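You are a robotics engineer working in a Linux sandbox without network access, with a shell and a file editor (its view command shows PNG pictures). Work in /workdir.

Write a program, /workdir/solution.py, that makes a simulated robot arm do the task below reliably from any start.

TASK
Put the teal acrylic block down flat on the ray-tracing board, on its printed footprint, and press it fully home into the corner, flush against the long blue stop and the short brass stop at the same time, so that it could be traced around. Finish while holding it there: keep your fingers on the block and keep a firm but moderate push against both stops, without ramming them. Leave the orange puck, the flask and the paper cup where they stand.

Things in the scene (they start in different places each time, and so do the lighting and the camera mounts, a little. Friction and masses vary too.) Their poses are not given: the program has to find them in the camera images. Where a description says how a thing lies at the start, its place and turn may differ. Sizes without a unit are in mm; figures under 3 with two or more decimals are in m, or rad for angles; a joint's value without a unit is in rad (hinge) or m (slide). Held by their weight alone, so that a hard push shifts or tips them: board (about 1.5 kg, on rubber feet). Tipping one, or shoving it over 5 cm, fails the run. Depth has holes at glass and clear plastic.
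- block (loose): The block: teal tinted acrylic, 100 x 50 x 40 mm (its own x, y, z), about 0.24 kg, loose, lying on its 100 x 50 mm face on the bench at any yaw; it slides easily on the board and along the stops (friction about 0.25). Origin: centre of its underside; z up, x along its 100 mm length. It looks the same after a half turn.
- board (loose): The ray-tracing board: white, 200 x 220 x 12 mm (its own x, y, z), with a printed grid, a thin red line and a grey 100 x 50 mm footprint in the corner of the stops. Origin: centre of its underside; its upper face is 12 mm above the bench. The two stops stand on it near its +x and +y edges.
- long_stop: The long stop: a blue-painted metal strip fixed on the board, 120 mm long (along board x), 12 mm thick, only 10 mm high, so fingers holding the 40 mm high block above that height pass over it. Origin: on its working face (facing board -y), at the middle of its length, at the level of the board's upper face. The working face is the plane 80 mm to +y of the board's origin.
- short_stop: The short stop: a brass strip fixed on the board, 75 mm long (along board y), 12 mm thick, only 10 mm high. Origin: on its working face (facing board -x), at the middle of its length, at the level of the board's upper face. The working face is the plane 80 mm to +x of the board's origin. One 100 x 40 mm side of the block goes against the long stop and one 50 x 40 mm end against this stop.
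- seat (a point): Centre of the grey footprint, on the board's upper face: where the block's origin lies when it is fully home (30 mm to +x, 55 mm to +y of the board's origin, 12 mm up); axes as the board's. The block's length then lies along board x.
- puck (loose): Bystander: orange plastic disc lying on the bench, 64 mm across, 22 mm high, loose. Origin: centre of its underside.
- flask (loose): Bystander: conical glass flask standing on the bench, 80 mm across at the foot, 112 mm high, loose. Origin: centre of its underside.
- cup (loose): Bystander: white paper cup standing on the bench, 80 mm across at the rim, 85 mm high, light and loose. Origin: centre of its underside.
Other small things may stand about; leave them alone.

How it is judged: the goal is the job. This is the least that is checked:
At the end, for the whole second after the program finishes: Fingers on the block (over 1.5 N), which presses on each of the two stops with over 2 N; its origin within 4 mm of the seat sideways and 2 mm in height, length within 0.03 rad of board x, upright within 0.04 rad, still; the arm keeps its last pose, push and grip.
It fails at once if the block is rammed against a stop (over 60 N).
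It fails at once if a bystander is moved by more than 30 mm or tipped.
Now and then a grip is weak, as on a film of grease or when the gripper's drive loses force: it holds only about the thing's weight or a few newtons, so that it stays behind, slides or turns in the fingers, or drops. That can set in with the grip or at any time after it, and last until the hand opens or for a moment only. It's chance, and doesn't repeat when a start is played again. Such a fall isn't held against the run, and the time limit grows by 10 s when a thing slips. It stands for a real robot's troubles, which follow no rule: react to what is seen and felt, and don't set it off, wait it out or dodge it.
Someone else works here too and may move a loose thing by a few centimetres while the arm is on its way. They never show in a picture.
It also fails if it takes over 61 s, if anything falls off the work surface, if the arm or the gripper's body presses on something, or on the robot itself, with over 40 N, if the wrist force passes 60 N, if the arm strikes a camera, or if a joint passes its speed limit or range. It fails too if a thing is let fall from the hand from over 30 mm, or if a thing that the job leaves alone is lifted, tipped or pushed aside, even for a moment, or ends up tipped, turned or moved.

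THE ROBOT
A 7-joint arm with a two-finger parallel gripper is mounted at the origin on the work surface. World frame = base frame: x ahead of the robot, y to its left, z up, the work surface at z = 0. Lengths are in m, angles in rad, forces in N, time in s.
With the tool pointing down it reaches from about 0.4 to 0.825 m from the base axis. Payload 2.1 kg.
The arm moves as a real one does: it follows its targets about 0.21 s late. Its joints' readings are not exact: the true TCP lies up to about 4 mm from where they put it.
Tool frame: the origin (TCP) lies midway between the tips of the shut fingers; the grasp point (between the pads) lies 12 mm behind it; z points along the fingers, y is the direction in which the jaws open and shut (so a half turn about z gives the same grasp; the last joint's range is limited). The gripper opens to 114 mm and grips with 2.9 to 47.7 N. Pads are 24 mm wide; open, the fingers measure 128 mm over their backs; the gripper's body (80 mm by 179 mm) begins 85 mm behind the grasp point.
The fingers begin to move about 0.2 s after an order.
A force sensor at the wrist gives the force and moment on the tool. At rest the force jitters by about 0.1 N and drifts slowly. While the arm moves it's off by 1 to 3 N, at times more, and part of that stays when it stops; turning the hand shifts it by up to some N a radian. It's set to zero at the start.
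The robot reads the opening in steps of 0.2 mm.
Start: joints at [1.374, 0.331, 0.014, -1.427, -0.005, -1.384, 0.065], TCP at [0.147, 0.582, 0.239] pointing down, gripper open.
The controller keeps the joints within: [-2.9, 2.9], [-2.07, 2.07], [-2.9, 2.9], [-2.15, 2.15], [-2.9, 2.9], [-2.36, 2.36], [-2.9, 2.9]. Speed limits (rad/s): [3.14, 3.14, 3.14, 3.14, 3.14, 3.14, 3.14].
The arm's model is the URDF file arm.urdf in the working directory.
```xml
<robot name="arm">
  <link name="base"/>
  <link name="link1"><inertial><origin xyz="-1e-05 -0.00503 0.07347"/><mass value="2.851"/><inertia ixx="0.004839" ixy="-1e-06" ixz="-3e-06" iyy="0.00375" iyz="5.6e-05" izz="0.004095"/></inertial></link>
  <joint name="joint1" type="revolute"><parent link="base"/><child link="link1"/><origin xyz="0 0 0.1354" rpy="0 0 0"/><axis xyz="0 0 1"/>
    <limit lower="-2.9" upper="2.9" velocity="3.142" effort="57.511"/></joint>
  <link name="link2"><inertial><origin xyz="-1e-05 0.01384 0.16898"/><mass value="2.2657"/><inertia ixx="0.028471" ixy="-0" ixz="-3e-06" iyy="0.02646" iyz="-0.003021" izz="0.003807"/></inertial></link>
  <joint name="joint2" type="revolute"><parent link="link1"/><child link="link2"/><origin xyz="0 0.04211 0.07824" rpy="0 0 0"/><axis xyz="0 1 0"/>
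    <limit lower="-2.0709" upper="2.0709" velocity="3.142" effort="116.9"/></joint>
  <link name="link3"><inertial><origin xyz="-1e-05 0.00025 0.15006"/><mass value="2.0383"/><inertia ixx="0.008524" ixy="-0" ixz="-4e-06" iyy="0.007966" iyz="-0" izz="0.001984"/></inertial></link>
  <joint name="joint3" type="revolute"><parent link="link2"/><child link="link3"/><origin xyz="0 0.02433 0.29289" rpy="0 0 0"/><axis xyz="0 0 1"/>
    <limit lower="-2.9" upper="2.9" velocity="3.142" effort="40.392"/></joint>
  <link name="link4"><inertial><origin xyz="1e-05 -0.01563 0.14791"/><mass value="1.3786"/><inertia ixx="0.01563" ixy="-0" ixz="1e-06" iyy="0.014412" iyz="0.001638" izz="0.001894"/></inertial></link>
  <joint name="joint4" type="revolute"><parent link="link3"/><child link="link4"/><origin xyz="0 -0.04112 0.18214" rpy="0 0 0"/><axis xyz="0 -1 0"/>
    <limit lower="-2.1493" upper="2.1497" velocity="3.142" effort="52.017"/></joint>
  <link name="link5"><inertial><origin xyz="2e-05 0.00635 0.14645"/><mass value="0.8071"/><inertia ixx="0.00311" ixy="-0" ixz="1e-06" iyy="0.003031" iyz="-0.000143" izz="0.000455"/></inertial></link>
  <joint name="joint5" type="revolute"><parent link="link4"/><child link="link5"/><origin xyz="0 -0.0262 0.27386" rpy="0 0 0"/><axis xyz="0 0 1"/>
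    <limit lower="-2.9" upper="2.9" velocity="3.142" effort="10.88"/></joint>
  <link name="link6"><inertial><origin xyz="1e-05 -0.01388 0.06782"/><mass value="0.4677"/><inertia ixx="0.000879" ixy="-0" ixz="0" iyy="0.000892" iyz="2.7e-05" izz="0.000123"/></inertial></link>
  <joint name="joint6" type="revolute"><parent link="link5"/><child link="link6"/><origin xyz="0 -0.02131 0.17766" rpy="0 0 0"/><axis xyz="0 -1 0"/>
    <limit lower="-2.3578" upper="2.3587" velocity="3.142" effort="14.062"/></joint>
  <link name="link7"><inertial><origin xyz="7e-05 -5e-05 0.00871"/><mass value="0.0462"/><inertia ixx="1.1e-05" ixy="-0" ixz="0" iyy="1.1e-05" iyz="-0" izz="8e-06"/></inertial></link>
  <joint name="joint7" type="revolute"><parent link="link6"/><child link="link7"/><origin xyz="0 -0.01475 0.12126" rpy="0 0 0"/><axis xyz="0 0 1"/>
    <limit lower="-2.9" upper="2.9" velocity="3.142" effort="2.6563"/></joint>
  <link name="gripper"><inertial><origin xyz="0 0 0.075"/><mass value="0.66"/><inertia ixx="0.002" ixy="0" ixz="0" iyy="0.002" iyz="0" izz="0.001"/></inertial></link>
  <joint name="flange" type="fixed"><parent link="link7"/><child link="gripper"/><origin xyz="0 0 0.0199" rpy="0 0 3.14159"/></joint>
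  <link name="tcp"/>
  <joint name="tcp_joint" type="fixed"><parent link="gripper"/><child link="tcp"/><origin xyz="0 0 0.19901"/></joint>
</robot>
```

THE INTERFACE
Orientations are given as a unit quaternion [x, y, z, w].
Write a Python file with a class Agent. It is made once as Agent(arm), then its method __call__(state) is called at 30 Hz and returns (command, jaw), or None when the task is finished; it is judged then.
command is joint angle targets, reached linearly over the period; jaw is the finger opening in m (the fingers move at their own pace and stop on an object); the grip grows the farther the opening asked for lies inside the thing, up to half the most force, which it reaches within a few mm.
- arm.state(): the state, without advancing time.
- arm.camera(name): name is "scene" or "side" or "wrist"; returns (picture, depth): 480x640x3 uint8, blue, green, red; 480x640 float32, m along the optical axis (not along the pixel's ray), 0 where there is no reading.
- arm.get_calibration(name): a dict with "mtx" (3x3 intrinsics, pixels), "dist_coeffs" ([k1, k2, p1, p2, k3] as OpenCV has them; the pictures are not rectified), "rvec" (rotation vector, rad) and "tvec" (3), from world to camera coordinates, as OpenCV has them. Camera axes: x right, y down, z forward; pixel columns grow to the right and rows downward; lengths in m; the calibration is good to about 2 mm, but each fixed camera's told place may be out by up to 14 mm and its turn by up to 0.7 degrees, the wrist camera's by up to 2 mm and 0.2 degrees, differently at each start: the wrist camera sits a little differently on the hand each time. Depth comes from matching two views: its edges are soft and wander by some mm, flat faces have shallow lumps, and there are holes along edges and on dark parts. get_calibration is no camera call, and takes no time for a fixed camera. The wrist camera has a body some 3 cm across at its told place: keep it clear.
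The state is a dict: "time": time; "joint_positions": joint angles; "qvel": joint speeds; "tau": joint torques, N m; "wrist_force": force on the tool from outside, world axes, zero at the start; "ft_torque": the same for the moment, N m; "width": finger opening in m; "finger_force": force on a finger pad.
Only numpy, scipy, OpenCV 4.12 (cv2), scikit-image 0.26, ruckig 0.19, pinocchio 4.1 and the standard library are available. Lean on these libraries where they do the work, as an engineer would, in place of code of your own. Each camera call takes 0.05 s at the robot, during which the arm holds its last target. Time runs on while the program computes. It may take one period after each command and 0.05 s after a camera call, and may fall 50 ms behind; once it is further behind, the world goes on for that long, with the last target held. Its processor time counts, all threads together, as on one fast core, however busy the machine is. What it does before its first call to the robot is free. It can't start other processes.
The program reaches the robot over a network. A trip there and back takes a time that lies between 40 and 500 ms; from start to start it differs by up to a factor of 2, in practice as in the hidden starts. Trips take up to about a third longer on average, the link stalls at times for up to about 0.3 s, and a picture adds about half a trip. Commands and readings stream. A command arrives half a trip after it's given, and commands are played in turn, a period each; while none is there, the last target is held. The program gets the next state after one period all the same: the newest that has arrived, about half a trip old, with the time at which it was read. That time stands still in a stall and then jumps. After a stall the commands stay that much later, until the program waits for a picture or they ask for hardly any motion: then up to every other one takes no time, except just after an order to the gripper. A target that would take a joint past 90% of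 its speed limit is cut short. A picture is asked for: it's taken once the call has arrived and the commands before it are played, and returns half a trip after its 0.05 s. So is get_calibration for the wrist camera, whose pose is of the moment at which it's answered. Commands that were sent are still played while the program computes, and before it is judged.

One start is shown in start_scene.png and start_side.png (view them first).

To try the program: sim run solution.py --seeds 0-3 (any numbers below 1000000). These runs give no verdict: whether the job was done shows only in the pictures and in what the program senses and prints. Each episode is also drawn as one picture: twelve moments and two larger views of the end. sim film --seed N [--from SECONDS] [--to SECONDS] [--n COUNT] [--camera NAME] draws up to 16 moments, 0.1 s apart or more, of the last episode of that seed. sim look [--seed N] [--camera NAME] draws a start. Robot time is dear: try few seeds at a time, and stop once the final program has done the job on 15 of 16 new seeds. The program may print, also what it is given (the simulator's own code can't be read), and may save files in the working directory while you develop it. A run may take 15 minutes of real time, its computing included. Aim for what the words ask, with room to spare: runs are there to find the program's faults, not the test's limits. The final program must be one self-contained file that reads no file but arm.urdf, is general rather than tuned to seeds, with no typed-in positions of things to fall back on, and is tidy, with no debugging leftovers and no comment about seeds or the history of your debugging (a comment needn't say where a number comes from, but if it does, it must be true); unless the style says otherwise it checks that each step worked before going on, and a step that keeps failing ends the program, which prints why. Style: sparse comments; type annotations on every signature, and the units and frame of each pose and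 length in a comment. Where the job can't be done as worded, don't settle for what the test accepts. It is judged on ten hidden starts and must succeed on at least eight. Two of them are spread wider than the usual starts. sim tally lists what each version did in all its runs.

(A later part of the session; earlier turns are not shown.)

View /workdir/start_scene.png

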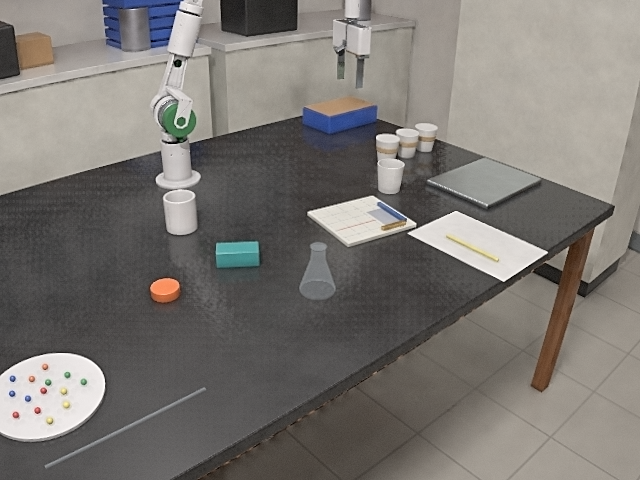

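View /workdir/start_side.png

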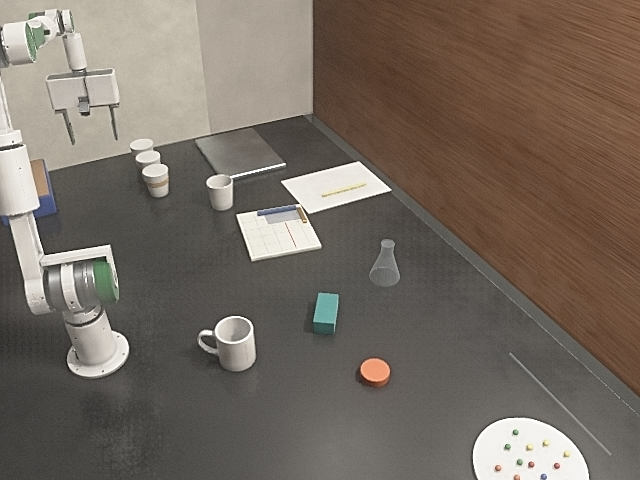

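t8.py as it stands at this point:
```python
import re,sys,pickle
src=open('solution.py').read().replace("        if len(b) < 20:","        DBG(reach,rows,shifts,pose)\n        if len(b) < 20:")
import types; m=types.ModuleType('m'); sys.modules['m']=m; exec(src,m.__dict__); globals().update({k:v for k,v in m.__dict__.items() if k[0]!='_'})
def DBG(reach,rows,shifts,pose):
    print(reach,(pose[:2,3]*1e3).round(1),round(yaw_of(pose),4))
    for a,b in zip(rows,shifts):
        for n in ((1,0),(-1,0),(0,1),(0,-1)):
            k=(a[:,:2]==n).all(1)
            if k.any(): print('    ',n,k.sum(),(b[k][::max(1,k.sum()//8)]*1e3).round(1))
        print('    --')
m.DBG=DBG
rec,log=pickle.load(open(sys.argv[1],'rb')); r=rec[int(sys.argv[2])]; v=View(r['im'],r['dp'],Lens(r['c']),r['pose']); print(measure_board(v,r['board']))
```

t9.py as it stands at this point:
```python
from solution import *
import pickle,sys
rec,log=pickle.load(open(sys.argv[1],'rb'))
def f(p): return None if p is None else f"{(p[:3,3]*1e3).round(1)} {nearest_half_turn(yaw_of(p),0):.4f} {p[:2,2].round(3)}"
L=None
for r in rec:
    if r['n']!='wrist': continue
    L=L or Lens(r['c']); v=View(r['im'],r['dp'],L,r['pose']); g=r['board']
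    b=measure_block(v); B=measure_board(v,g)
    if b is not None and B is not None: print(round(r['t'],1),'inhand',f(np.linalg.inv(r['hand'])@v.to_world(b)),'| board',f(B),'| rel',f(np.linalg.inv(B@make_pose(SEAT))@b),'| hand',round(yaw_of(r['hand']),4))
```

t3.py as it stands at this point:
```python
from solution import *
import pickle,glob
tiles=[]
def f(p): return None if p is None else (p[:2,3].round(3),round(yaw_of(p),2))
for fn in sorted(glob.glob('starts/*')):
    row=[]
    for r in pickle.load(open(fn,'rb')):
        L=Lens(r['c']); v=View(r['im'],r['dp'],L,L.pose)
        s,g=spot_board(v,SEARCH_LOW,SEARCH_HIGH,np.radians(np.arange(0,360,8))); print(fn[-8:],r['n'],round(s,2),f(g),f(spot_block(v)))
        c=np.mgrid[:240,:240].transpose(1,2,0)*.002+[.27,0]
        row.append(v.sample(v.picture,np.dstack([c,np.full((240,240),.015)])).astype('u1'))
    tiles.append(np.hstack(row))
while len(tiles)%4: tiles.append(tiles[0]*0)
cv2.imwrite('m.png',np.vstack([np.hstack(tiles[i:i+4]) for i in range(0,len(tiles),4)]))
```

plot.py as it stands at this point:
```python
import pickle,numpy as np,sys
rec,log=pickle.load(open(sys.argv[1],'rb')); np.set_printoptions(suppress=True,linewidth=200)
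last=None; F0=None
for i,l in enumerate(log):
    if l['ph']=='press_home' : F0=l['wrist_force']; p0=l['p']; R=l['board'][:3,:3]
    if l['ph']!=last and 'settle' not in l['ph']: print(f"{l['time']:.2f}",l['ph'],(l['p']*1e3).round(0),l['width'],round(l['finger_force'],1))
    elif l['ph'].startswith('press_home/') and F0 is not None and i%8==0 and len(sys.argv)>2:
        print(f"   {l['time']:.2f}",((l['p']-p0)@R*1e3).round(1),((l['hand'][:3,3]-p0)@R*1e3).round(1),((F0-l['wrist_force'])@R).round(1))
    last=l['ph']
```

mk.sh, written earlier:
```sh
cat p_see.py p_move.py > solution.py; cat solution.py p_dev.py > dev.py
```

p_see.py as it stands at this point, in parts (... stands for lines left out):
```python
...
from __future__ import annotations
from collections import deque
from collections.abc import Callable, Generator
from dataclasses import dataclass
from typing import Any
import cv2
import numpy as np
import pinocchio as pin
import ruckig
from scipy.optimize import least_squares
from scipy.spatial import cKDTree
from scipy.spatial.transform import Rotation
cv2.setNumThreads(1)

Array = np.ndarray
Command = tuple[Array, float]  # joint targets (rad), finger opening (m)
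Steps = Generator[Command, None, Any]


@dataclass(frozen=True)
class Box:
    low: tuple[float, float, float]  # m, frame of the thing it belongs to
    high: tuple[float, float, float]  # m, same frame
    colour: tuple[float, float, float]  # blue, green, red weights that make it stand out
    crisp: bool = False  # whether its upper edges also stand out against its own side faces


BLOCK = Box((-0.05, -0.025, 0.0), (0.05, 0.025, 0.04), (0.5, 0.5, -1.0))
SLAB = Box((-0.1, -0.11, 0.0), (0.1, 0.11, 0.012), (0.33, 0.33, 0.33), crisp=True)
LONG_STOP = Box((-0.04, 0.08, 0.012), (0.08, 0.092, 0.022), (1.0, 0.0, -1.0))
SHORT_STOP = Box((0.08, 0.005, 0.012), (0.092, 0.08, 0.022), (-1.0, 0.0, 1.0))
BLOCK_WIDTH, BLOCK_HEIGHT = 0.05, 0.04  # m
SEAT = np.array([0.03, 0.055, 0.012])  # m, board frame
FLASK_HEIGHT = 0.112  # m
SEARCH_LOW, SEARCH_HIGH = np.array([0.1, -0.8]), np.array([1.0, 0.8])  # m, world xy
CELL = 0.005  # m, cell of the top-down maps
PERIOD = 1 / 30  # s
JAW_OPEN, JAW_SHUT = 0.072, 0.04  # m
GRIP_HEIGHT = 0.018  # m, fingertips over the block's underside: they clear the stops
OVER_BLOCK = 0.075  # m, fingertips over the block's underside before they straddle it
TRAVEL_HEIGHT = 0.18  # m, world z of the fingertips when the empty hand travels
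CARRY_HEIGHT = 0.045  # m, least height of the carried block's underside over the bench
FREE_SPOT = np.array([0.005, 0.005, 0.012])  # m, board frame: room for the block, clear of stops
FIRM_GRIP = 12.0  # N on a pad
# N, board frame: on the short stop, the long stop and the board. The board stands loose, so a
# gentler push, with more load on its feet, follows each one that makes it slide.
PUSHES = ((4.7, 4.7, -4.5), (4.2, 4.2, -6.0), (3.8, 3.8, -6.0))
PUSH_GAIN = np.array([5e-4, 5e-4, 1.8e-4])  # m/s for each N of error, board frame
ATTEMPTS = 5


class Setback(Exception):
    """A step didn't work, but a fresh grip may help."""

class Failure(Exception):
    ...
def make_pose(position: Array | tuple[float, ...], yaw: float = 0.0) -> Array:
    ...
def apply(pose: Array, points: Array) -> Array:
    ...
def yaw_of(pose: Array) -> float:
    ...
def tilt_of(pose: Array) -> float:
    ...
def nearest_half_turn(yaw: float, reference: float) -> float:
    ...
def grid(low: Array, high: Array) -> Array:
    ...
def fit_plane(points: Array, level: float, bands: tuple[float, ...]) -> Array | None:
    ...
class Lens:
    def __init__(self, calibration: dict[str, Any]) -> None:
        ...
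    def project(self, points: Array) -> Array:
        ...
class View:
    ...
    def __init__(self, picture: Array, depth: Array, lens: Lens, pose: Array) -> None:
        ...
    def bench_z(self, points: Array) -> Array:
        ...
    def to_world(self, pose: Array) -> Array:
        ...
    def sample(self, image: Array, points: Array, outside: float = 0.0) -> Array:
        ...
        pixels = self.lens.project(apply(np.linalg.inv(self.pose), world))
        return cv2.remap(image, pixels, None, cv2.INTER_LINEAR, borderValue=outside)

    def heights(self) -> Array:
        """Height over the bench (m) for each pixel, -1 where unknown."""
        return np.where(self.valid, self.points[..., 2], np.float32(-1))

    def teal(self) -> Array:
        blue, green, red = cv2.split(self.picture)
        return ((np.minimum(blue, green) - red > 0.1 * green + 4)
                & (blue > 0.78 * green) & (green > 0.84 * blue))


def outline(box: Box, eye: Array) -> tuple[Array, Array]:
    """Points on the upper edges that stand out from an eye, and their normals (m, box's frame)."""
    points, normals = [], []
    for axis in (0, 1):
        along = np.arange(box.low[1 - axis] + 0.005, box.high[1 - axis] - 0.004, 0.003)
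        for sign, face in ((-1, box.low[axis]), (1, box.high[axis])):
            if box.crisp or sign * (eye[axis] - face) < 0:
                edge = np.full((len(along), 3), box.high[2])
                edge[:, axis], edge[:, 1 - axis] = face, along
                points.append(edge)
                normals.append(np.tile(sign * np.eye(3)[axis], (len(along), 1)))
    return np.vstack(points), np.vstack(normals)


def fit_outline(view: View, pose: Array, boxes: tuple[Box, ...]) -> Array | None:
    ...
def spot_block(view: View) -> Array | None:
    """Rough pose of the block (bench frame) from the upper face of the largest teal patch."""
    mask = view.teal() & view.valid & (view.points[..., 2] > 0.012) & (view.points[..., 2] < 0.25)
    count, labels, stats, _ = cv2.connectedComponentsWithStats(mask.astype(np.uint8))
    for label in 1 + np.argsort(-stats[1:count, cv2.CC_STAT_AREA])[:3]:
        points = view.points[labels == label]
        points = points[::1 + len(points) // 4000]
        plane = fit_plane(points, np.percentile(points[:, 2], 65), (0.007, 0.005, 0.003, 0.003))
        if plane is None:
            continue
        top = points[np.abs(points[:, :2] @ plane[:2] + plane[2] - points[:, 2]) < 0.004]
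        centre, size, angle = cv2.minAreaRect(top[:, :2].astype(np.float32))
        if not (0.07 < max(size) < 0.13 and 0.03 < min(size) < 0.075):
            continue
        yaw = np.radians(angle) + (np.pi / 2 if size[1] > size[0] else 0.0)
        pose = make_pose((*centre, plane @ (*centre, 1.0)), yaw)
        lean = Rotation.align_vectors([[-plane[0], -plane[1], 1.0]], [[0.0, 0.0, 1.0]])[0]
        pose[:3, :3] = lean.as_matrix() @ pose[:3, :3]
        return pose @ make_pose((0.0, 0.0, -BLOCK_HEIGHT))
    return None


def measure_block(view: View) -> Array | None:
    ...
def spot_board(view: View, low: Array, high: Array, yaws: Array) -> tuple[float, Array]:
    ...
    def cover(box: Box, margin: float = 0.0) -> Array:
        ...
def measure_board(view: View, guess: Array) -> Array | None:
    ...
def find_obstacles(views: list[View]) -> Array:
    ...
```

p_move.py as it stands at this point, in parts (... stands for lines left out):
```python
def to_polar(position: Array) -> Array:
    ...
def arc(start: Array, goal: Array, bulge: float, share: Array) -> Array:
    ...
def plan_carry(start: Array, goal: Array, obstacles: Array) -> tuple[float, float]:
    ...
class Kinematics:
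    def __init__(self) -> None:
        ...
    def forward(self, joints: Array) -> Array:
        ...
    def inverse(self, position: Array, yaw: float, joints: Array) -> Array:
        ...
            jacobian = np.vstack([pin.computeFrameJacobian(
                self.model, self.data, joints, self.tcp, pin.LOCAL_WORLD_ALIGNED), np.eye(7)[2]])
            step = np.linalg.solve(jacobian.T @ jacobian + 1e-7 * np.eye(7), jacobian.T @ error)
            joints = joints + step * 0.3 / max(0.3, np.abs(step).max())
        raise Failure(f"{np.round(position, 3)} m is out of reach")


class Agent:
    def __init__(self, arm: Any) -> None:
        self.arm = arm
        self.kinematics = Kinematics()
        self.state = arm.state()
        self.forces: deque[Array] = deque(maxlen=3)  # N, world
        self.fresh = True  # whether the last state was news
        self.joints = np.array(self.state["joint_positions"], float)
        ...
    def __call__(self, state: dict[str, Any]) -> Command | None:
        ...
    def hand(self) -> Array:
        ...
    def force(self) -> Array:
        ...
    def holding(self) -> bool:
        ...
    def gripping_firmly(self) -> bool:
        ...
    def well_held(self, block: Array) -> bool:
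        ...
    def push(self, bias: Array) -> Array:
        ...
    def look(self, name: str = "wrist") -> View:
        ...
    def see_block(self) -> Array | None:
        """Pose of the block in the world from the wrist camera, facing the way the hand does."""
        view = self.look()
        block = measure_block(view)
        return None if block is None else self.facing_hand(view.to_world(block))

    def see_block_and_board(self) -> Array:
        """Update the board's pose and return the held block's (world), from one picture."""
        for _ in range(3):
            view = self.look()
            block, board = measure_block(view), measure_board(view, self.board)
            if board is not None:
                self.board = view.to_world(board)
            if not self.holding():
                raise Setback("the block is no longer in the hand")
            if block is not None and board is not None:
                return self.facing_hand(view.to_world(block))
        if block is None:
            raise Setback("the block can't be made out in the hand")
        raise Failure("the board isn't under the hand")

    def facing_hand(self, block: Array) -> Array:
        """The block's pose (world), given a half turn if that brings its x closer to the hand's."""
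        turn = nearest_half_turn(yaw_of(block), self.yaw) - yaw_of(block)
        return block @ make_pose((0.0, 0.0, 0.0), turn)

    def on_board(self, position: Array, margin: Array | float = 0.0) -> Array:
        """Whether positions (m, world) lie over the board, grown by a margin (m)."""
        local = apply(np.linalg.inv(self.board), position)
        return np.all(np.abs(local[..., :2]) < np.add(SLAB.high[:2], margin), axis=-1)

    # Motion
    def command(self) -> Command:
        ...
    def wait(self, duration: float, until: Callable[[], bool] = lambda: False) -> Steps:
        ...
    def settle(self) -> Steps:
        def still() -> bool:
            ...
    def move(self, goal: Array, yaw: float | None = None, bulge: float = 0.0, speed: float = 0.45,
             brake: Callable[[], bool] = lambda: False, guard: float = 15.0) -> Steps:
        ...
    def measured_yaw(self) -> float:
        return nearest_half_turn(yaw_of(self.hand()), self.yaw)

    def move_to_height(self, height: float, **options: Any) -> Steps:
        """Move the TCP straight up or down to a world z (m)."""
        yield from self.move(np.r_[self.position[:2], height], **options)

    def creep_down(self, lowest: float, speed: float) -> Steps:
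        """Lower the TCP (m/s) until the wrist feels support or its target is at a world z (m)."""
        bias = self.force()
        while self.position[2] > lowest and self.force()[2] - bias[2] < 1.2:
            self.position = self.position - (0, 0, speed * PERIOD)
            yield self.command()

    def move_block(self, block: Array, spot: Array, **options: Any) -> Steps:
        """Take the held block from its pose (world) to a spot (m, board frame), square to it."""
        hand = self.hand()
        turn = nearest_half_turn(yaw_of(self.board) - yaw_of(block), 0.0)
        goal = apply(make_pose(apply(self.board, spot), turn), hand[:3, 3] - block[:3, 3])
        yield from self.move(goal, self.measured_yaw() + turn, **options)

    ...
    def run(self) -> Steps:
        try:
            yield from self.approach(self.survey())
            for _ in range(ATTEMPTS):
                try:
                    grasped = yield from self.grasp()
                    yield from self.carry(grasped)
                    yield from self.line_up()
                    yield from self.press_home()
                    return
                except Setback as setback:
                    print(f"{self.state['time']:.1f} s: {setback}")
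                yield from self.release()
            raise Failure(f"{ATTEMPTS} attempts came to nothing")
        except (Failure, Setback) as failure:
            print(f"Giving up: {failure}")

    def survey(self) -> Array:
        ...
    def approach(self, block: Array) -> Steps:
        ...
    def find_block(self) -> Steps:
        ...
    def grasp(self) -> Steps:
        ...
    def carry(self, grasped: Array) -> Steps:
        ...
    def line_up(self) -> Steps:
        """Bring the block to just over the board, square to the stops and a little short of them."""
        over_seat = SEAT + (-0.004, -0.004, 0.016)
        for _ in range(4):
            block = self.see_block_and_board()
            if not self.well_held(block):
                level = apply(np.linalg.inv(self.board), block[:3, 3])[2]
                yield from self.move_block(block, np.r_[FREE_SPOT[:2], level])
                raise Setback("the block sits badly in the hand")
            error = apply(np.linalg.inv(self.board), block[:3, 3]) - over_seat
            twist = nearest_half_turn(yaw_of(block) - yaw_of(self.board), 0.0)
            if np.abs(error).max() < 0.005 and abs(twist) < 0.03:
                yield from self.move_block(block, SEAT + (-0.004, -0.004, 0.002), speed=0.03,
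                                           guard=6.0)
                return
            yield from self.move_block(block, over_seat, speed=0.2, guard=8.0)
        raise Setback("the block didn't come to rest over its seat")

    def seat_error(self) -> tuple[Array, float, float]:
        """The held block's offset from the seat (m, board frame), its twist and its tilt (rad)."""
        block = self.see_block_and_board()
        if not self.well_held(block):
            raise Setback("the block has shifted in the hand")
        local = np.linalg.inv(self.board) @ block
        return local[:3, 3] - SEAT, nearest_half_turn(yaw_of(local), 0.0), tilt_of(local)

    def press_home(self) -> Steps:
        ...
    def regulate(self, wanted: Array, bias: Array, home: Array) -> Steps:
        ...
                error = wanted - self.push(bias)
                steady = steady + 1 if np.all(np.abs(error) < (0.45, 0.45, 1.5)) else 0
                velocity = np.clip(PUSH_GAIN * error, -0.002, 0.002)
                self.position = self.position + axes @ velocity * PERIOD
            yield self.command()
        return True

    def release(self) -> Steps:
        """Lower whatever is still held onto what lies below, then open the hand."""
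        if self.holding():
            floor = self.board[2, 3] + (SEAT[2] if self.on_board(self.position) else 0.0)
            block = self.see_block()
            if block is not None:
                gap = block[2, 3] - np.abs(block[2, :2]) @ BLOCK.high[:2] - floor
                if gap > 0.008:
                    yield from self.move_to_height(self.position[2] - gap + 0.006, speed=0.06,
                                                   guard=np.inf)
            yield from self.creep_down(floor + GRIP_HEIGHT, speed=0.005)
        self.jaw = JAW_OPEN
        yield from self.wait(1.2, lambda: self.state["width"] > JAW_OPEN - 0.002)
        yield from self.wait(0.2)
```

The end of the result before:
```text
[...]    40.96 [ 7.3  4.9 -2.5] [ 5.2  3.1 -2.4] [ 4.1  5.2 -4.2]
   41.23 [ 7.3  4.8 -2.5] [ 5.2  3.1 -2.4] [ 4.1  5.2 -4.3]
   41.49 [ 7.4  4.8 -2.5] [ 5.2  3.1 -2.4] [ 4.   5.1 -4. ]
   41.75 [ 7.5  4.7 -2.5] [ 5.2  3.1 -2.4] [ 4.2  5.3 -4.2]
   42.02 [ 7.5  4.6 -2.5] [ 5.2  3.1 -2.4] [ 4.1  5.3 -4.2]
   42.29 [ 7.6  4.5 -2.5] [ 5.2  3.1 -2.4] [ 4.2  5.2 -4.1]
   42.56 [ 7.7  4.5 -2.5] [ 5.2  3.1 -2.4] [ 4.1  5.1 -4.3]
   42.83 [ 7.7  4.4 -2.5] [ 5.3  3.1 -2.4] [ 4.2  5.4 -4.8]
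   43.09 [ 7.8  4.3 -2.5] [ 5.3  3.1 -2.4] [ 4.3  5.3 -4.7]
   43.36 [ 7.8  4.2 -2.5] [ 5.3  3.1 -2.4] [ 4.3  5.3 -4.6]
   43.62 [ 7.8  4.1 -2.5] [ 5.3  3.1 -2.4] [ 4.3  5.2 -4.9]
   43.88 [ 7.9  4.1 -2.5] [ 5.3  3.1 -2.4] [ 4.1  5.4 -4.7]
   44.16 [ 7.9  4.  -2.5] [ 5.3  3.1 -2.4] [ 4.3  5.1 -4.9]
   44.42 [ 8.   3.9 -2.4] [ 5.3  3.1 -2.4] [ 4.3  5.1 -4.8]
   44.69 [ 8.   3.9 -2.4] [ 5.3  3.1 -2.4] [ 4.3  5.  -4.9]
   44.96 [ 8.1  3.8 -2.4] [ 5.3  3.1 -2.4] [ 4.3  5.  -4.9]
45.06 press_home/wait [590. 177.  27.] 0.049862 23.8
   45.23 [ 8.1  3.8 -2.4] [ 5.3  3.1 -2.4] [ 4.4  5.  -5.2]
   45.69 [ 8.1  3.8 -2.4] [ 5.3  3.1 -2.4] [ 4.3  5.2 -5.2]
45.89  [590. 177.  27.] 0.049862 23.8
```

```bash
cd /workdir; sed -i 's/print(measure_board(v,r\[.board.\]))/print(measure_block(v))/' t8.py; python3 t8.py data/run_007.pkl 9; sed -i 's/(0.5, 0.5, -1.0))/(0.0, 1.0, -1.0))/' p_see.py; sh mk.sh; python3 t8.py data/run_007.pkl 9;  for i in 7 8; do python3 t9.py data/run_00$i.pkl | cut -c1-60; done
python3 -c "
import pickle,cv2,numpy as np
rec,_=pickle.load(open('data/run_007.pkl','rb'))
cv2.imwrite('m.png',cv2.resize(np.hstack([rec[i]['im'][150:440,180:400] for i in (7,8,9)]),None,fx=2.8,fy=2.8,interpolation=cv2.INTER_CUBIC))"
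```

View /workdir/m.png

```text
0.016 [490.1 230.9] 3.0446
     (1, 0) 6 [-1.9 -1.9 -2.1 -1.9 -1.8 -1.5]
     (0, 1) 13 [-0.1  0.   0.1  0.1  0.1  0.1  0.  -0.1 -0.3  6.4  0.1 -0.1 -0.2]
     (0, -1) 16 [ 2.2 -0.5 -0.3 -0.4 -0.5 -0.4 -0.6  2.4]
    --
0.009 [491.8 231. ] 3.0288
     (1, 0) 14 [ 0.1 -0.  -0.1 -0.1 -0.1 -0.1 -0.1 -0.  -0.1 -0.   0.   0.   0.1  0.2]
     (0, 1) 13 [-0.4 -0.4 -0.2 -0.2 -0.2 -0.1 -0.1 -0.1 -0.2 -0.1  6.6  0.1  0. ]
     (0, -1) 16 [ 3.3 -0.4 -0.3 -0.5 -0.7 -0.6 -0.7  1.9]
    --
0.005 [491.9 231.5] 3.0095
     (1, 0) 14 [ 0.4  0.3  0.2  0.2  0.1  0.   0.  -0.  -0.1 -0.2 -0.1 -0.2 -0.2 -0.2]
     (0, 1) 15 [-0.8 -0.8 -0.6 -0.5 -0.4 -0.3 -0.3 -0.2 -0.3 -0.   0.2  0.3  0.3  1.9
  1.9]
     (0, -1) 20 [ 3.7 -0.1 -0.3 -0.6 -0.8 -0.7 -0.9  1.3  1.1  0.8]
    --
0.003 [491.9 231.6] 3.0029
     (1, 0) 14 [ 0.5  0.5  0.3  0.2  0.2  0.1 -0.1 -0.1 -0.1 -0.3 -0.2 -0.3 -0.3 -0.4]
     (0, 1) 18 [-1.  -0.7 -0.5 -0.3 -0.3  0.3  0.3  1.9  2.1]
     (0, -1) 22 [-0.1 -0.  -0.2 -0.5 -0.8 -0.8 -1.   1.2  1.   0.8  0.4]
    --
[[-9.89914736e-01 -1.41658742e-01  1.27130490e-03  4.91950722e-01]
 [ 1.41664381e-01 -9.89882990e-01  7.92896437e-03  2.31715678e-01]
 [ 1.35235983e-04  8.02909729e-03  9.99967757e-01  1.26118233e-02]
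 [ 0.00000000e+00  0.00000000e+00  0.00000000e+00  1.00000000e+00]]
0.016 [490.1 230.9] 3.0446
     (1, 0) 6 [-1.9 -2.1 -2.1 -1.9 -1.8 -1.5]
     (0, 1) 13 [-0.1  0.   0.1  0.1  0.1  0.1  0.  -0.1 -0.2  6.4  0.3  0.1 -0.1]
     (0, -1) 16 [-0.6 -0.5 -0.4 -0.5 -0.5 -0.3 -0.6  0.4]
    --
0.009 [491.9 230.6] 3.038
     (1, 0) 14 [-0.  -0.1 -0.1 -0.  -0.   0.   0.   0.1  0.1  0.2  0.2  0.3  0.3  0.5]
     (0, 1) 13 [-0.4 -0.4 -0.3 -0.3 -0.3 -0.2 -0.3 -0.3 -0.5 -0.3  6.2 -0.2 -0.3]
     (0, -1) 17 [-0.4 -0.3 -0.2 -0.3 -0.3 -0.2 -0.4 -0.  -0. ]
    --
0.005 [491.8 230.6] 3.037
     (1, 0) 14 [-0.1 -0.2 -0.2 -0.1 -0.1 -0.1 -0.  -0.  -0.   0.1  0.1  0.1  0.1  0.5]
     (0, 1) 15 [-0.5 -0.5 -0.4 -0.4 -0.4 -0.3 -0.3 -0.4 -0.5 -0.4 -0.3 -0.3 -0.3 -0.1
 -0.1]
     (0, -1) 21 [-0.4 -0.2 -0.2 -0.3 -0.3 -0.2 -0.4 -0.2 -0.3 -0.2 -0.2]
    --
0.003 [491.8 230.6] 3.0384
     (1, 0) 14 [-0.1 -0.2 -0.2 -0.1 -0.1 -0.1 -0.  -0.  -0.1  0.1  0.1  0.1  0.2  0.6]
     (0, 1) 15 [-0.4 -0.4 -0.4 -0.4 -0.5 -0.3 -0.3 -0.4 -0.5 -0.4 -0.3 -0.3 -0.4 -0.3
 -0.2]
     (0, -1) 31 [-0.4 -0.4 -0.3 -0.3 -0.3 -0.3 -0.3 -0.3 -0.2 -0.1 -0.1]
    --
[[-9.94673822e-01 -1.03064893e-01  1.27130490e-03  4.91809985e-01]
 [ 1.03071763e-01 -9.94642319e-01  7.92896437e-03  2.30454688e-01]
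 [ 4.47295793e-04  8.01776893e-03  9.99967757e-01  1.26220009e-02]
 [ 0.00000000e+00  0.00000000e+00  0.00000000e+00  1.00000000e+00]]
12.0 inhand [  0.1  -1.3 -17.5] 0.0023 [-0.003  0.001] | boa
13.3 inhand [  0.1  -1.2 -17.6] 0.0036 [-0.004  0.003] | boa
14.5 inhand [  0.1  -1.2 -17.6] 0.0032 [-0.003  0.003] | boa
21.3 inhand [  0.1  -1.2 -17.5] 0.0027 [-0.003  0.003] | boa
22.7 inhand [  0.1  -1.1 -17.6] 0.0029 [-0.004  0.001] | boa
23.7 inhand [ -0.7  -1.2 -18.7] -0.0013 [ 0.002 -0.001] | bo
25.4 inhand [ -0.4  -1.2 -18.6] 0.0032 [0.002 0.   ] | board
26.6 inhand [ -0.5  -1.1 -18.6] 0.0026 [ 0.001 -0.001] | boa
33.1 inhand [ -0.3  -1.1 -18.6] 0.0026 [-0.001 -0.001] | boa
17.0 inhand [  0.   -1.3 -18. ] 0.0008 [-0.001  0.002] | boa
18.4 inhand [  0.3  -1.3 -18. ] 0.0029 [-0.001  0.002] | boa
19.6 inhand [  0.3  -1.3 -18. ] 0.0035 [-0.001  0.002] | boa
26.7 inhand [  0.3  -1.3 -18. ] 0.0034 [-0.002  0.002] | boa
28.1 inhand [  0.2  -1.2 -18. ] 0.0030 [-0.    -0.001] | boa
29.1 inhand [ -0.4  -0.5 -19.1] 0.0000 [0.002 0.003] | board
30.9 inhand [ -0.3  -1.3 -19.1] 0.0028 [0.002 0.002] | board
32.2 inhand [ -0.2  -1.2 -19.3] 0.0066 [ 0.001 -0.002] | boa
45.6 inhand [ -0.4  -1.2 -19.1] 0.0091 [-0.004 -0.003] | boa
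```

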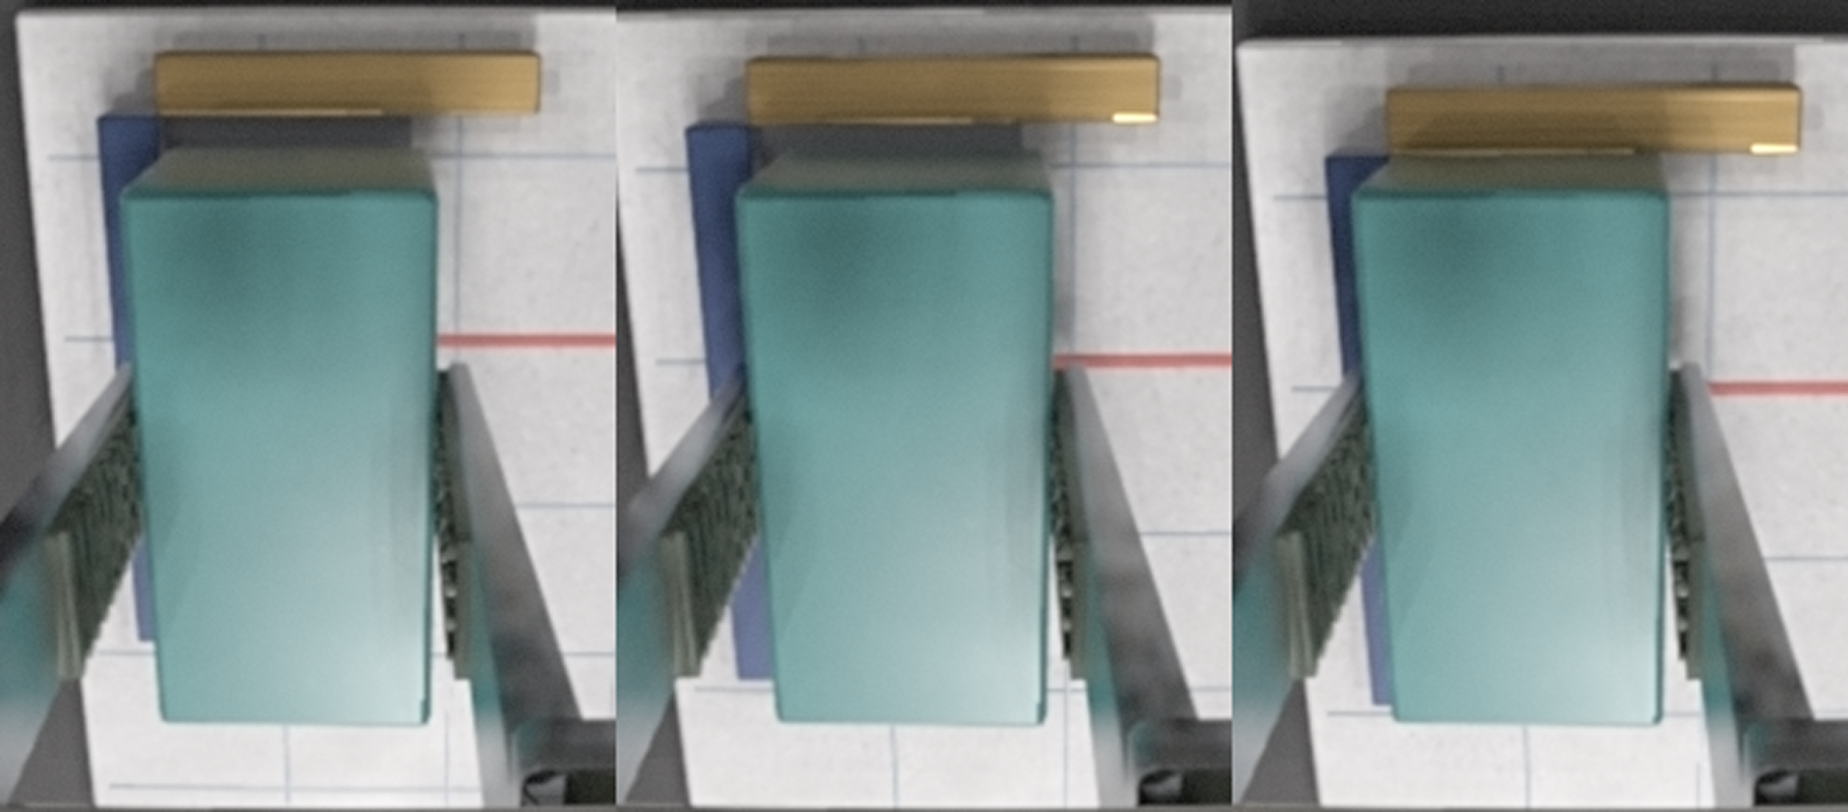

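```bash
cd /workdir; python3 - <<'E'
s=open('p_see.py').read()
old=s[s.index("    def teal(self)"):s.index("def outline(")]
s=s.replace(old,'''    def teal(self, saturation: float = 0.1) -> Array:
        blue, green, red = cv2.split(self.picture)
        return ((np.minimum(blue, green) - red > saturation * green + 4)
                & (blue > 0.78 * green) & (green > 0.84 * blue))


''')
old=s[s.index("    mask = view.teal() & view.valid"):s.index("        points = points[::1 + len")]
s=s.replace(old,'''    # Glare pales the block, so faint teal counts too where it joins strong teal.
    mask = view.teal(0.035) & view.valid & (view.points[..., 2] > 0.025) & (view.points[..., 2] < 0.25)
    labels = cv2.connectedComponents(mask.astype(np.uint8))[1]
    strength = np.bincount(labels[mask & view.teal()], minlength=1)
    for label in np.argsort(-strength)[:3]:
        if strength[label] < 60:
            break
        points = view.points[labels == label]
''')
s=s.replace("PUSHES = ((4.7, 4.7, -4.5), (4.2, 4.2, -6.0), (3.8, 3.8, -6.0))","PUSHES = ((4.4, 4.4, -5.0), (3.8, 3.8, -6.0), (3.4, 3.4, -7.0))")
s=s.replace("[5e-4, 5e-4, 1.8e-4]","[5e-4, 5e-4, 2.5e-4]")
open('p_see.py','w').write(s)

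s=open('p_move.py').read()
s=s.replace('''                return self.facing_hand(view.to_world(block))
        if block is None:''','''                # The jaws fix the block's yaw more finely than the picture does.
                turn = yaw_of(self.hand()) - yaw_of(block)
                return view.to_world(block) @ make_pose((0.0, 0.0, 0.0), turn)
        if block is None:''')
s=s.replace('''        """Pose of the block in the world from the wrist camera, facing the way the hand does."""
        view = self.look()
        block = measure_block(view)
        return None if block is None else self.facing_hand(view.to_world(block))
''','''        """Pose of the block in the world from the wrist camera, facing the way the hand does."""
        view = self.look()
        block = measure_block(view)
        if block is None:
            return None
        turn = nearest_half_turn(yaw_of(block), self.yaw) - yaw_of(block)
        return view.to_world(block) @ make_pose((0.0, 0.0, 0.0), turn)
''')
s=s.replace(s[s.index("    def facing_hand("):s.index("    def on_board(")],"")
s=s.replace("SEAT + (-0.004, -0.004, 0.002), speed=0.03","SEAT + (-0.0035, -0.0035, 0.0015), speed=0.03")
old=s[s.index('    def seat_error('):s.index('    def release(')]
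new='''    def inspect(self) -> Seating:
        block = self.see_block_and_board()
        if not self.well_held(block):
            raise Setback("the block sits badly in the hand")
        local = np.linalg.inv(self.board) @ block
        return Seating(local[:3, 3] - SEAT, nearest_half_turn(yaw_of(local), 0.0),
                       apply(np.linalg.inv(self.hand()), block[:3, 3]))

    def press_home(self) -> Steps:
        """Push the block into the corner and down, under force control, and check the result."""
        first = seating = self.inspect()
        if seating.offset[2] < 0.0007:
            yield from self.move_to_height(self.position[2] + 0.002 - seating.offset[2])
            seating = self.inspect()
        readings = []
        for _ in range(8):
            yield self.command()
            readings.append(self.forces[-1])
        bias = np.mean(readings, axis=0)

        level, in_corner = 0, False
        for _ in range(5):
            wanted = np.array(PUSHES[level])
            home = self.hand()[:3, 3] - self.board[:3, :3] @ seating.offset
            self.yaw -= seating.twist if abs(seating.twist) > 0.005 else 0.0
            # The stops are loaded before the board is, so that friction on the board can't pass
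            # for a push on a stop.
            if not in_corner:
                in_corner = yield from self.regulate(wanted * (0.85, 0.85, 0.0), bias, home)
            pressed = in_corner and (yield from self.regulate(wanted, bias, home))
            if pressed:
                yield from self.wait(0.4)
            seating = self.inspect()
            if np.linalg.norm(seating.in_hand - first.in_hand) > 0.0017:
                raise Setback("the block slides in the fingers")
            if not pressed:
                print(f"{self.state['time']:.1f} s: the board gives way; easing the push")
                level = min(level + 1, len(PUSHES) - 1)
                continue
            if np.abs(seating.offset).max() > 0.002:
                raise Setback("the block stopped short of the corner")
            yield from self.wait(0.3)
            push = self.push(bias)
            if (abs(seating.twist) < 0.01 and self.gripping_firmly()
                    and np.all(np.abs(push - wanted) < (0.9, 0.9, 2.0))):
                print(f"{self.state['time']:.1f} s: seated; push {np.round(push, 1)} N, offset "
                      f"{np.round(1000 * seating.offset, 1)} mm, twist {seating.twist:.3f} rad")
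                return
        raise Setback("the push doesn't hold")

    def regulate(self, wanted: Array, bias: Array, home: Array) -> Steps:
        """Creep until the push (N, board frame) is as wanted; False if the hand slides past home.

        An axis with no push wanted keeps its place. The bias (N, world) is the force reading with
        the block in the air; home (m, world) is where the TCP should be once the block is seated.
        """
        axes, sense = self.board[:3, :3], np.sign(wanted)
        steady, deadline = 0, self.state["time"] + 10.0
        while steady < (12 if wanted.all() else 3):
            if not self.gripping_firmly():
                raise Setback("the grip gave way")
            if self.state["time"] > deadline or np.linalg.norm(self.position - home) > 0.02:
                raise Setback("the push didn't build up")
            if np.any((self.hand()[:3, 3] - home) @ axes * sense > 0.003):
                return False
            if self.fresh:
                lack = (wanted - self.push(bias)) * sense
                off = (lack > (0.45, 0.45, 0.8)) | (-lack > (0.75, 0.75, 1.7))
                steady = 0 if off.any() else steady + 1
                # A least speed takes the arm through the play in its joints.
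                speed = np.clip(PUSH_GAIN * np.abs(lack), 0.0005 * off, 0.002)
                self.position = self.position + axes @ (speed * np.sign(lack) * sense) * PERIOD
            yield self.command()
        return True

    def back_off(self) -> Steps:
        """Take the load off the stops and the board."""
        relaxed = self.hand()[:3, 3] + self.board[:3, :3] @ (-0.004, -0.004, 0.001)
        yield from self.move(relaxed, guard=np.inf)

'''
s=s.replace(old,new)
s=s.replace('''                try:
                    grasped = yield from self.grasp()
                    yield from self.carry(grasped)
                    yield from self.line_up()
                    yield from self.press_home()
                    return
                except Setback as setback:
                    print(f"{self.state['time']:.1f} s: {setback}")
''','''                pressing = False
                try:
                    grasped = yield from self.grasp()
                    yield from self.carry(grasped)
                    yield from self.line_up()
                    pressing = True
                    yield from self.press_home()
                    return
                except Setback as setback:
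                    print(f"{self.state['time']:.1f} s: {setback}")
                if pressing:
                    yield from self.back_off()
''')
s=s.replace('''class Agent:
''','''@dataclass(frozen=True)
class Seating:
    offset: Array  # m, board frame: the block's origin less the seat
    twist: float  # rad, the block's length against board x
    in_hand: Array  # m, hand frame: the block's origin


class Agent:
''')
old=s[s.index("    def creep_down("):s.index("    def move_block(")]
s=s.replace(old,"")
s=s.replace("            yield from self.creep_down(floor + GRIP_HEIGHT, speed=0.005)\n",'''            bias = self.force()
            while self.position[2] > floor + GRIP_HEIGHT and self.force()[2] - bias[2] < 1.5:
                self.position = self.position - (0, 0, 0.005 * PERIOD)
                yield self.command()
''')
open('p_move.py','w').write(s)
E
sh mk.sh; python3 t3.py | cut -c1-120 | sed 's/array//g' | awk '{print $2,$9,$10,$11,$12,$13,$14}' | tr '\n' ';'; python3 t9.py data/run_007.pkl | cut -c1-60; sim run dev.py --seeds 6-9; python3 plot.py data/run_009.pkl 1;python3 plot.py data/run_010.pkl 1
```

```text
scene 0.541, -0.181]), 1.07)   ;side 0.546, -0.174]), 1.09)   ;scene -0.3 ]), 1.59)   ;side -0.293]), 1.57)    ;scene -0.232]), 1.57)    ;side 0.44 , -0.237]), 1.34)  ;scene 0.6 , -0.179]), 1.42)  ;side -0.16 ]), 1.55)   ;scene 0.546, -0.295]), 2.08)   ;side 0.545, -0.289]), 1.89)   ;scene 0.589, -0.198]), 1.52)   ;side 0.587, -0.19 ]), 1.76)  ;scene 0.58, -0.07]), 0.85)   ;side 0.575, -0.054]), 0.79)   ;scene 0.48 , -0.158]), 0.69)  ;side 0.49 , -0.142]), 0.63)  ;scene -0.139]), 2.05)    ;side 0.471, -0.156]), 2.04)   ;scene 0.597, -0.151]), 0.05)   ;side 0.587, -0.152]), 0.06)   ;scene 0.583, -0.277]), 3.06)   ;side 0.595, -0.278]), 3.07)   ;scene -0.187]), 2.75)    ;side 0.411, -0.184]), 2.74)   ;scene -0.186]), 1.94)    ;side 0.533, -0.186]), 2.06)   ;scene 0.554, -0.319]), 0.76)   ;side 0.568, -0.319]), 0.71)   ;12.0 inhand [  0.1  -1.3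 -17.5] 0.0023 [-0.003  0.001] | boa
13.3 inhand [  0.1  -1.1 -17.6] 0.0036 [-0.004  0.001] | boa
14.5 inhand [  0.1  -1.2 -17.6] 0.0032 [-0.003  0.002] | boa
21.3 inhand [  0.1  -1.2 -17.6] 0.0025 [-0.004  0.001] | boa
22.7 inhand [  0.1  -1.2 -17.6] 0.0029 [-0.005  0.003] | boa
23.7 inhand [ -0.7  -1.3 -18.6] -0.0009 [0.002 0.001] | boar
25.4 inhand [ -0.4  -1.1 -18.6] 0.0030 [ 0.001 -0.   ] | boa
26.6 inhand [ -0.4  -1.  -18.6] 0.0025 [ 0.001 -0.003] | boa
33.1 inhand [ -0.3  -1.1 -18.6] 0.0027 [-0.    -0.002] | boa
seed 6: ran (27.57 s, 0.99 s of it while the program computed)
  peaks (forces smoothed over 0.04 s; joint_speed as a share of its limit): {'wrist_N': 8.76, 'joint_speed': 0.23}
  printed:
    26.2 s: seated; push [ 5.1  4.6 -5.5] N, offset [ 0.7 -0.   0. ] mm, twist 0.001 rad
    data/run_010.pkl
seed 7: ran (28.32 s, 1.05 s of it while the program computed)
  peaks (forces smoothed over 0.04 s; joint_speed as a share of its limit): {'wrist_N': 11.5, 'joint_speed': 0.24}
  printed:
    27.0 s: seated; push [ 4.7  4.1 -5.6] N, offset [0.3 0.7 0.1] mm, twist -0.001 rad
    data/run_011.pkl
seed 8: ran (31.84 s, 0.98 s of it while the program computed)
  peaks (forces smoothed over 0.04 s; joint_speed as a share of its limit): {'wrist_N': 8.19, 'joint_speed': 0.24}; upsets: ['block was moved 16 mm at 3.9 s']
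  printed:
    30.5 s: seated; push [ 4.2  4.5 -6.2] N, offset [ 1.1 -0.5 -0. ] mm, twist 0.000 rad
    data/run_012.pkl
seed 9: ran (27.01 s, 1.02 s of it while the program computed)
  peaks (forces smoothed over 0.04 s; joint_speed as a share of its limit): {'wrist_N': 6.85, 'joint_speed': 0.43}; upsets: ['block was moved 22 mm at 3.5 s']
  printed:
    25.7 s: seated; push [ 5.   4.3 -4.5] N, offset [ 1.7 -1.2  0. ] mm, twist -0.001 rad
    data/run_009.pkl
seed 6 drawn, picture: /workdir/pics/film_28_6.png
seed 7 drawn, picture: /workdir/pics/film_28_7.png
seed 8 drawn, picture: /workdir/pics/film_28_8.png
seed 9 drawn, picture: /workdir/pics/film_28_9.png
4 run
0.12 approach/move [144. 583. 238.] 0.113471 0.0
4.09 grasp/move [577. -70. 180.] 0.071997 0.0
5.64 grasp/move [567. -83.  74.] 0.071997 0.0
7.12 grasp/wait [567. -83.  16.] 0.071997 0.0
7.88 carry/move_to_height/move [567. -83.  16.] 0.049862 23.8
9.01 carry/move [567. -83.  63.] 0.049862 23.8
11.16 line_up/move_block/move [464. 191.  63.] 0.049862 23.8
13.20 line_up/move_block/move [484. 216.  45.] 0.049862 23.8
14.40 press_home [484. 218.  30.] 0.049862 23.8
14.88 press_home/regulate [485. 218.  30.] 0.049862 23.8
   15.11 [0.5 0.5 0. ] [-0.   0.1 -0.1] [-0.1 -0.3 -0.1]
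   15.38 [1. 1. 0.] [-0.3  0.3 -0.5] [-0.1 -0.2 -0.1]
   15.64 [1.5 1.5 0. ] [-0.6  0.6 -1. ] [-0.2  0.1 -0.3]
   15.91 [2.  2.1 0. ] [ 1.3  1.5 -0.3] [-0.1 -0.2 -0.2]
   16.18 [2.5 2.6 0. ] [ 2.   2.1 -0.1] [ 0.1 -0.2 -0. ]
   16.44 [2.9 3.1 0. ] [ 2.5  2.6 -0. ] [ 0.1 -0.3 -0.2]
   16.71 [3.4 3.6 0. ] [ 2.6  2.7 -0. ] [ 0.2 -0.  -0. ]
   16.98 [3.8 4.1 0. ] [2.7 2.7 0. ] [0.3 0.1 0. ]
   17.24 [4.2 4.6 0. ] [ 2.9  2.7 -0.1] [0.4 1.1 0. ]
   17.51 [4.6 4.9 0. ] [ 4.   2.7 -0.1] [ 0.6  1.5 -0.3]
   17.77 [5.  5.2 0. ] [4.8 2.8 0.1] [ 0.7  1.8 -0.6]
   18.04 [5.4 5.4 0. ] [5.2 2.7 0.1] [ 0.9  1.6 -0.5]
   18.31 [5.7 5.7 0. ] [5.2 2.8 0.1] [ 1.8  2.9 -1.7]
   18.57 [5.9 5.7 0. ] [ 5.2  2.8 -0. ] [ 2.4  4.6 -2.2]
   18.84 [6.  5.5 0. ] [ 5.2  2.8 -0.1] [ 2.5  4.5 -2.4]
   19.11 [6.1 5.4 0. ] [ 5.2  2.8 -0.1] [ 2.7  4.6 -2.3]
   19.38 [6.3 5.2 0. ] [ 5.2  2.8 -0.1] [ 2.7  4.8 -2.4]
   19.64 [6.4 5.1 0. ] [ 5.2  2.8 -0.2] [ 3.   4.6 -2.3]
   19.91 [6.5 5.  0. ] [ 5.2  2.8 -0.2] [ 2.9  5.  -2.4]
   20.18 [6.7 4.8 0. ] [ 5.2  2.8 -0.2] [ 2.9  4.8 -2.3]
   20.44 [6.8 4.7 0. ] [ 5.2  2.8 -0.2] [ 3.2  4.7 -2.4]
   20.71 [6.8 4.5 0. ] [ 5.2  2.8 -0.3] [ 3.4  5.  -2.5]
   20.98 [6.9 4.3 0. ] [ 5.2  2.8 -0.3] [ 3.1  5.  -2.6]
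   21.24 [6.9 4.2 0. ] [ 5.2  2.8 -0.3] [ 3.4  4.7 -2.3]
   21.51 [6.9 4.  0. ] [ 5.2  2.8 -0.3] [ 3.3  4.6 -2.1]
   21.77 [ 7.  4. -0.] [ 5.2  2.8 -0.3] [ 3.5  4.5 -2.4]
   22.04 [ 7.1  4.  -0.2] [ 5.2  2.8 -0.3] [ 3.4  4.4 -2.2]
   22.31 [ 7.3  4.  -0.4] [ 5.2  2.8 -0.5] [ 3.6  4.2 -2.5]
   22.57 [ 7.4  4.  -0.6] [ 5.2  2.8 -0.7] [ 3.5  4.3 -2.3]
   22.84 [ 7.5  4.  -0.8] [ 5.2  2.8 -0.9] [ 3.7  4.5 -2.6]
   23.11 [ 7.6  4.  -1. ] [ 5.2  2.8 -1.1] [ 3.9  4.4 -2.5]
   23.38 [ 7.7  4.  -1.1] [ 5.2  2.8 -1.3] [ 3.7  4.2 -2.6]
   23.64 [ 7.9  4.  -1.3] [ 5.2  2.8 -1.4] [ 3.7  4.3 -2.8]
   23.91 [ 7.9  4.  -1.5] [ 5.2  2.8 -1.5] [ 4.4  4.3 -3.6]
   24.18 [ 7.9  4.  -1.6] [ 5.2  2.8 -1.5] [ 4.6  4.4 -4.1]
   24.44 [ 7.8  4.  -1.7] [ 5.2  2.8 -1.5] [ 4.6  4.2 -4.4]
   24.71 [ 7.8  4.  -1.7] [ 5.2  2.8 -1.5] [ 4.7  4.4 -4.5]
24.84 press_home/wait [491. 223.  29.] 0.049862 23.8
   24.98 [ 7.7  4.  -1.8] [ 5.2  2.8 -1.5] [ 4.7  4.4 -4.6]
   25.24 [ 7.7  4.  -1.8] [ 5.2  2.8 -1.5] [ 4.9  4.4 -4.6]
25.67  [491. 223.  29.] 0.049862 23.9
0.12 approach/move [144. 583. 238.] 0.113471 0.0
4.42 grasp/move [ 585. -199.  180.] 0.071997 0.0
6.00 grasp/move [ 574. -195.   72.] 0.071997 0.0
7.48 grasp/wait [ 574. -195.   16.] 0.071997 0.0
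8.23 carry/move_to_height/move [ 574. -195.   16.] 0.049862 23.8
9.40 carry/move [ 574. -195.   63.] 0.049862 23.8
11.82 line_up/move_block/move [476. 194.  63.] 0.049862 23.8
13.12 line_up/move_block/move [486. 229.  44.] 0.049862 23.8
14.36 press_home [487. 229.  30.] 0.049862 23.8
14.83 press_home/regulate [487. 229.  30.] 0.049862 23.8
   15.10 [0.6 0.6 0. ] [-0.  -0.  -0.1] [-0.1 -0.1 -0. ]
   15.37 [1.1 1.1 0. ] [-0.2 -0.1 -0.7] [-0.3  0.  -0.1]
   15.63 [1.6 1.6 0. ] [-0.2 -0.1 -0.8] [-0.3  0.1  0. ]
   15.90 [2.1 2.1 0. ] [ 1.5  1.  -0.2] [-0.3 -0.   0.7]
   16.17 [2.6 2.5 0. ] [ 2.3  1.6 -0. ] [0.1 0.3 0.2]
   16.43 [3.1 3.  0. ] [ 2.7  2.3 -0. ] [-0.3  0.2  0.2]
   16.70 [3.7 3.5 0. ] [ 3.1  3.  -0. ] [-0.4  0.3  0.4]
   16.97 [4.2 3.9 0. ] [ 3.6  3.5 -0. ] [-0.1  0.4  0.3]
   17.23 [4.4 4.1 0. ] [ 3.8  3.6 -0. ] [-0.   0.3  0.3]
   17.50 [4.9 4.6 0. ] [ 3.9  3.6 -0. ] [-0.3  0.1  0.4]
   17.77 [5.4 5.  0. ] [ 4.4  3.6 -0.2] [0.6 0.6 0.1]
   18.03 [5.8 5.4 0. ] [ 4.5  3.6 -0.4] [ 1.9  1.5 -0.1]
   18.30 [5.9 5.6 0. ] [ 4.5  3.7 -0.5] [ 2.9  3.3 -0.7]
   18.57 [ 6.   5.6 -0.1] [ 4.6  3.7 -0.5] [ 3.9  4.1 -1.2]
   18.83 [ 6.1  5.6 -0.4] [ 4.6  3.7 -0.7] [ 4.   4.1 -1.2]
   19.10 [ 6.2  5.7 -0.6] [ 4.6  3.7 -0.9] [ 3.9  4.2 -1.1]
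   19.37 [ 6.3  5.7 -0.9] [ 4.6  3.7 -1.1] [ 4.1  4.2 -1.7]
   19.63 [ 6.3  5.7 -1. ] [ 4.6  3.7 -1.1] [ 4.6  4.3 -2.9]
   19.90 [ 6.3  5.7 -1.2] [ 4.6  3.7 -1.2] [ 4.9  4.5 -3.5]
   20.15 [ 6.2  5.7 -1.3] [ 4.6  3.7 -1.2] [ 5.   4.3 -3.9]
   20.43 [ 6.2  5.7 -1.4] [ 4.6  3.7 -1.2] [ 5.2  4.7 -4.1]
   20.70 [ 6.1  5.7 -1.5] [ 4.6  3.7 -1.2] [ 5.4  4.6 -4.2]
   20.97 [ 5.9  5.6 -1.5] [ 4.6  3.7 -1.2] [ 5.6  4.6 -4.2]
   21.23 [ 5.8  5.6 -1.6] [ 4.6  3.7 -1.2] [ 5.4  4.8 -4.2]
   21.50 [ 5.6  5.5 -1.7] [ 4.6  3.7 -1.2] [ 5.8  4.9 -4.3]
   21.77 [ 5.4  5.4 -1.8] [ 4.6  3.7 -1.2] [ 5.9  4.9 -4.4]
   22.03 [ 5.2  5.4 -1.8] [ 4.6  3.7 -1.2] [ 5.8  5.  -4.3]
   22.30 [ 5.   5.3 -1.9] [ 4.6  3.7 -1.2] [ 6.   5.  -4.5]
   22.57 [ 4.8  5.2 -1.9] [ 4.6  3.7 -1.2] [ 6.2  5.2 -4.5]
   22.83 [ 4.5  5.1 -1.9] [ 4.6  3.7 -1.2] [ 6.3  5.  -4.3]
   23.10 [ 4.3  5.  -2. ] [ 5.1  4.  -1.2] [ 5.4  4.8 -2.9]
   23.37 [ 4.3  5.  -2.2] [ 5.8  4.6 -1.2] [ 4.   4.1 -1.5]
   23.63 [ 4.3  5.  -2.4] [ 5.8  4.6 -1.2] [ 4.2  4.2 -2.2]
   23.90 [ 4.4  5.  -2.6] [ 5.8  4.6 -1.3] [ 4.2  4.5 -2.5]
   24.17 [ 4.4  5.  -2.7] [ 5.8  4.6 -1.3] [ 4.5  4.6 -2.9]
   24.43 [ 4.3  5.  -2.9] [ 5.8  4.6 -1.3] [ 4.7  4.7 -3.1]
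   24.70 [ 4.3  5.  -3. ] [ 5.8  4.6 -1.3] [ 4.7  4.7 -3.7]
   24.97 [ 4.2  4.9 -3.1] [ 5.8  4.6 -1.3] [ 4.8  4.8 -4.2]
   25.23 [ 4.2  4.9 -3.2] [ 5.8  4.6 -1.3] [ 5.1  4.6 -4.8]
25.40 press_home/wait [492. 233.  26.] 0.049862 23.8
   25.50 [ 4.1  4.9 -3.2] [ 5.8  4.6 -1.3] [ 5.2  4.7 -5.4]
   25.77 [ 4.1  4.9 -3.2] [ 5.8  4.6 -1.3] [ 5.   4.7 -5.6]
26.23  [492. 233.  26.] 0.049862 23.8
```

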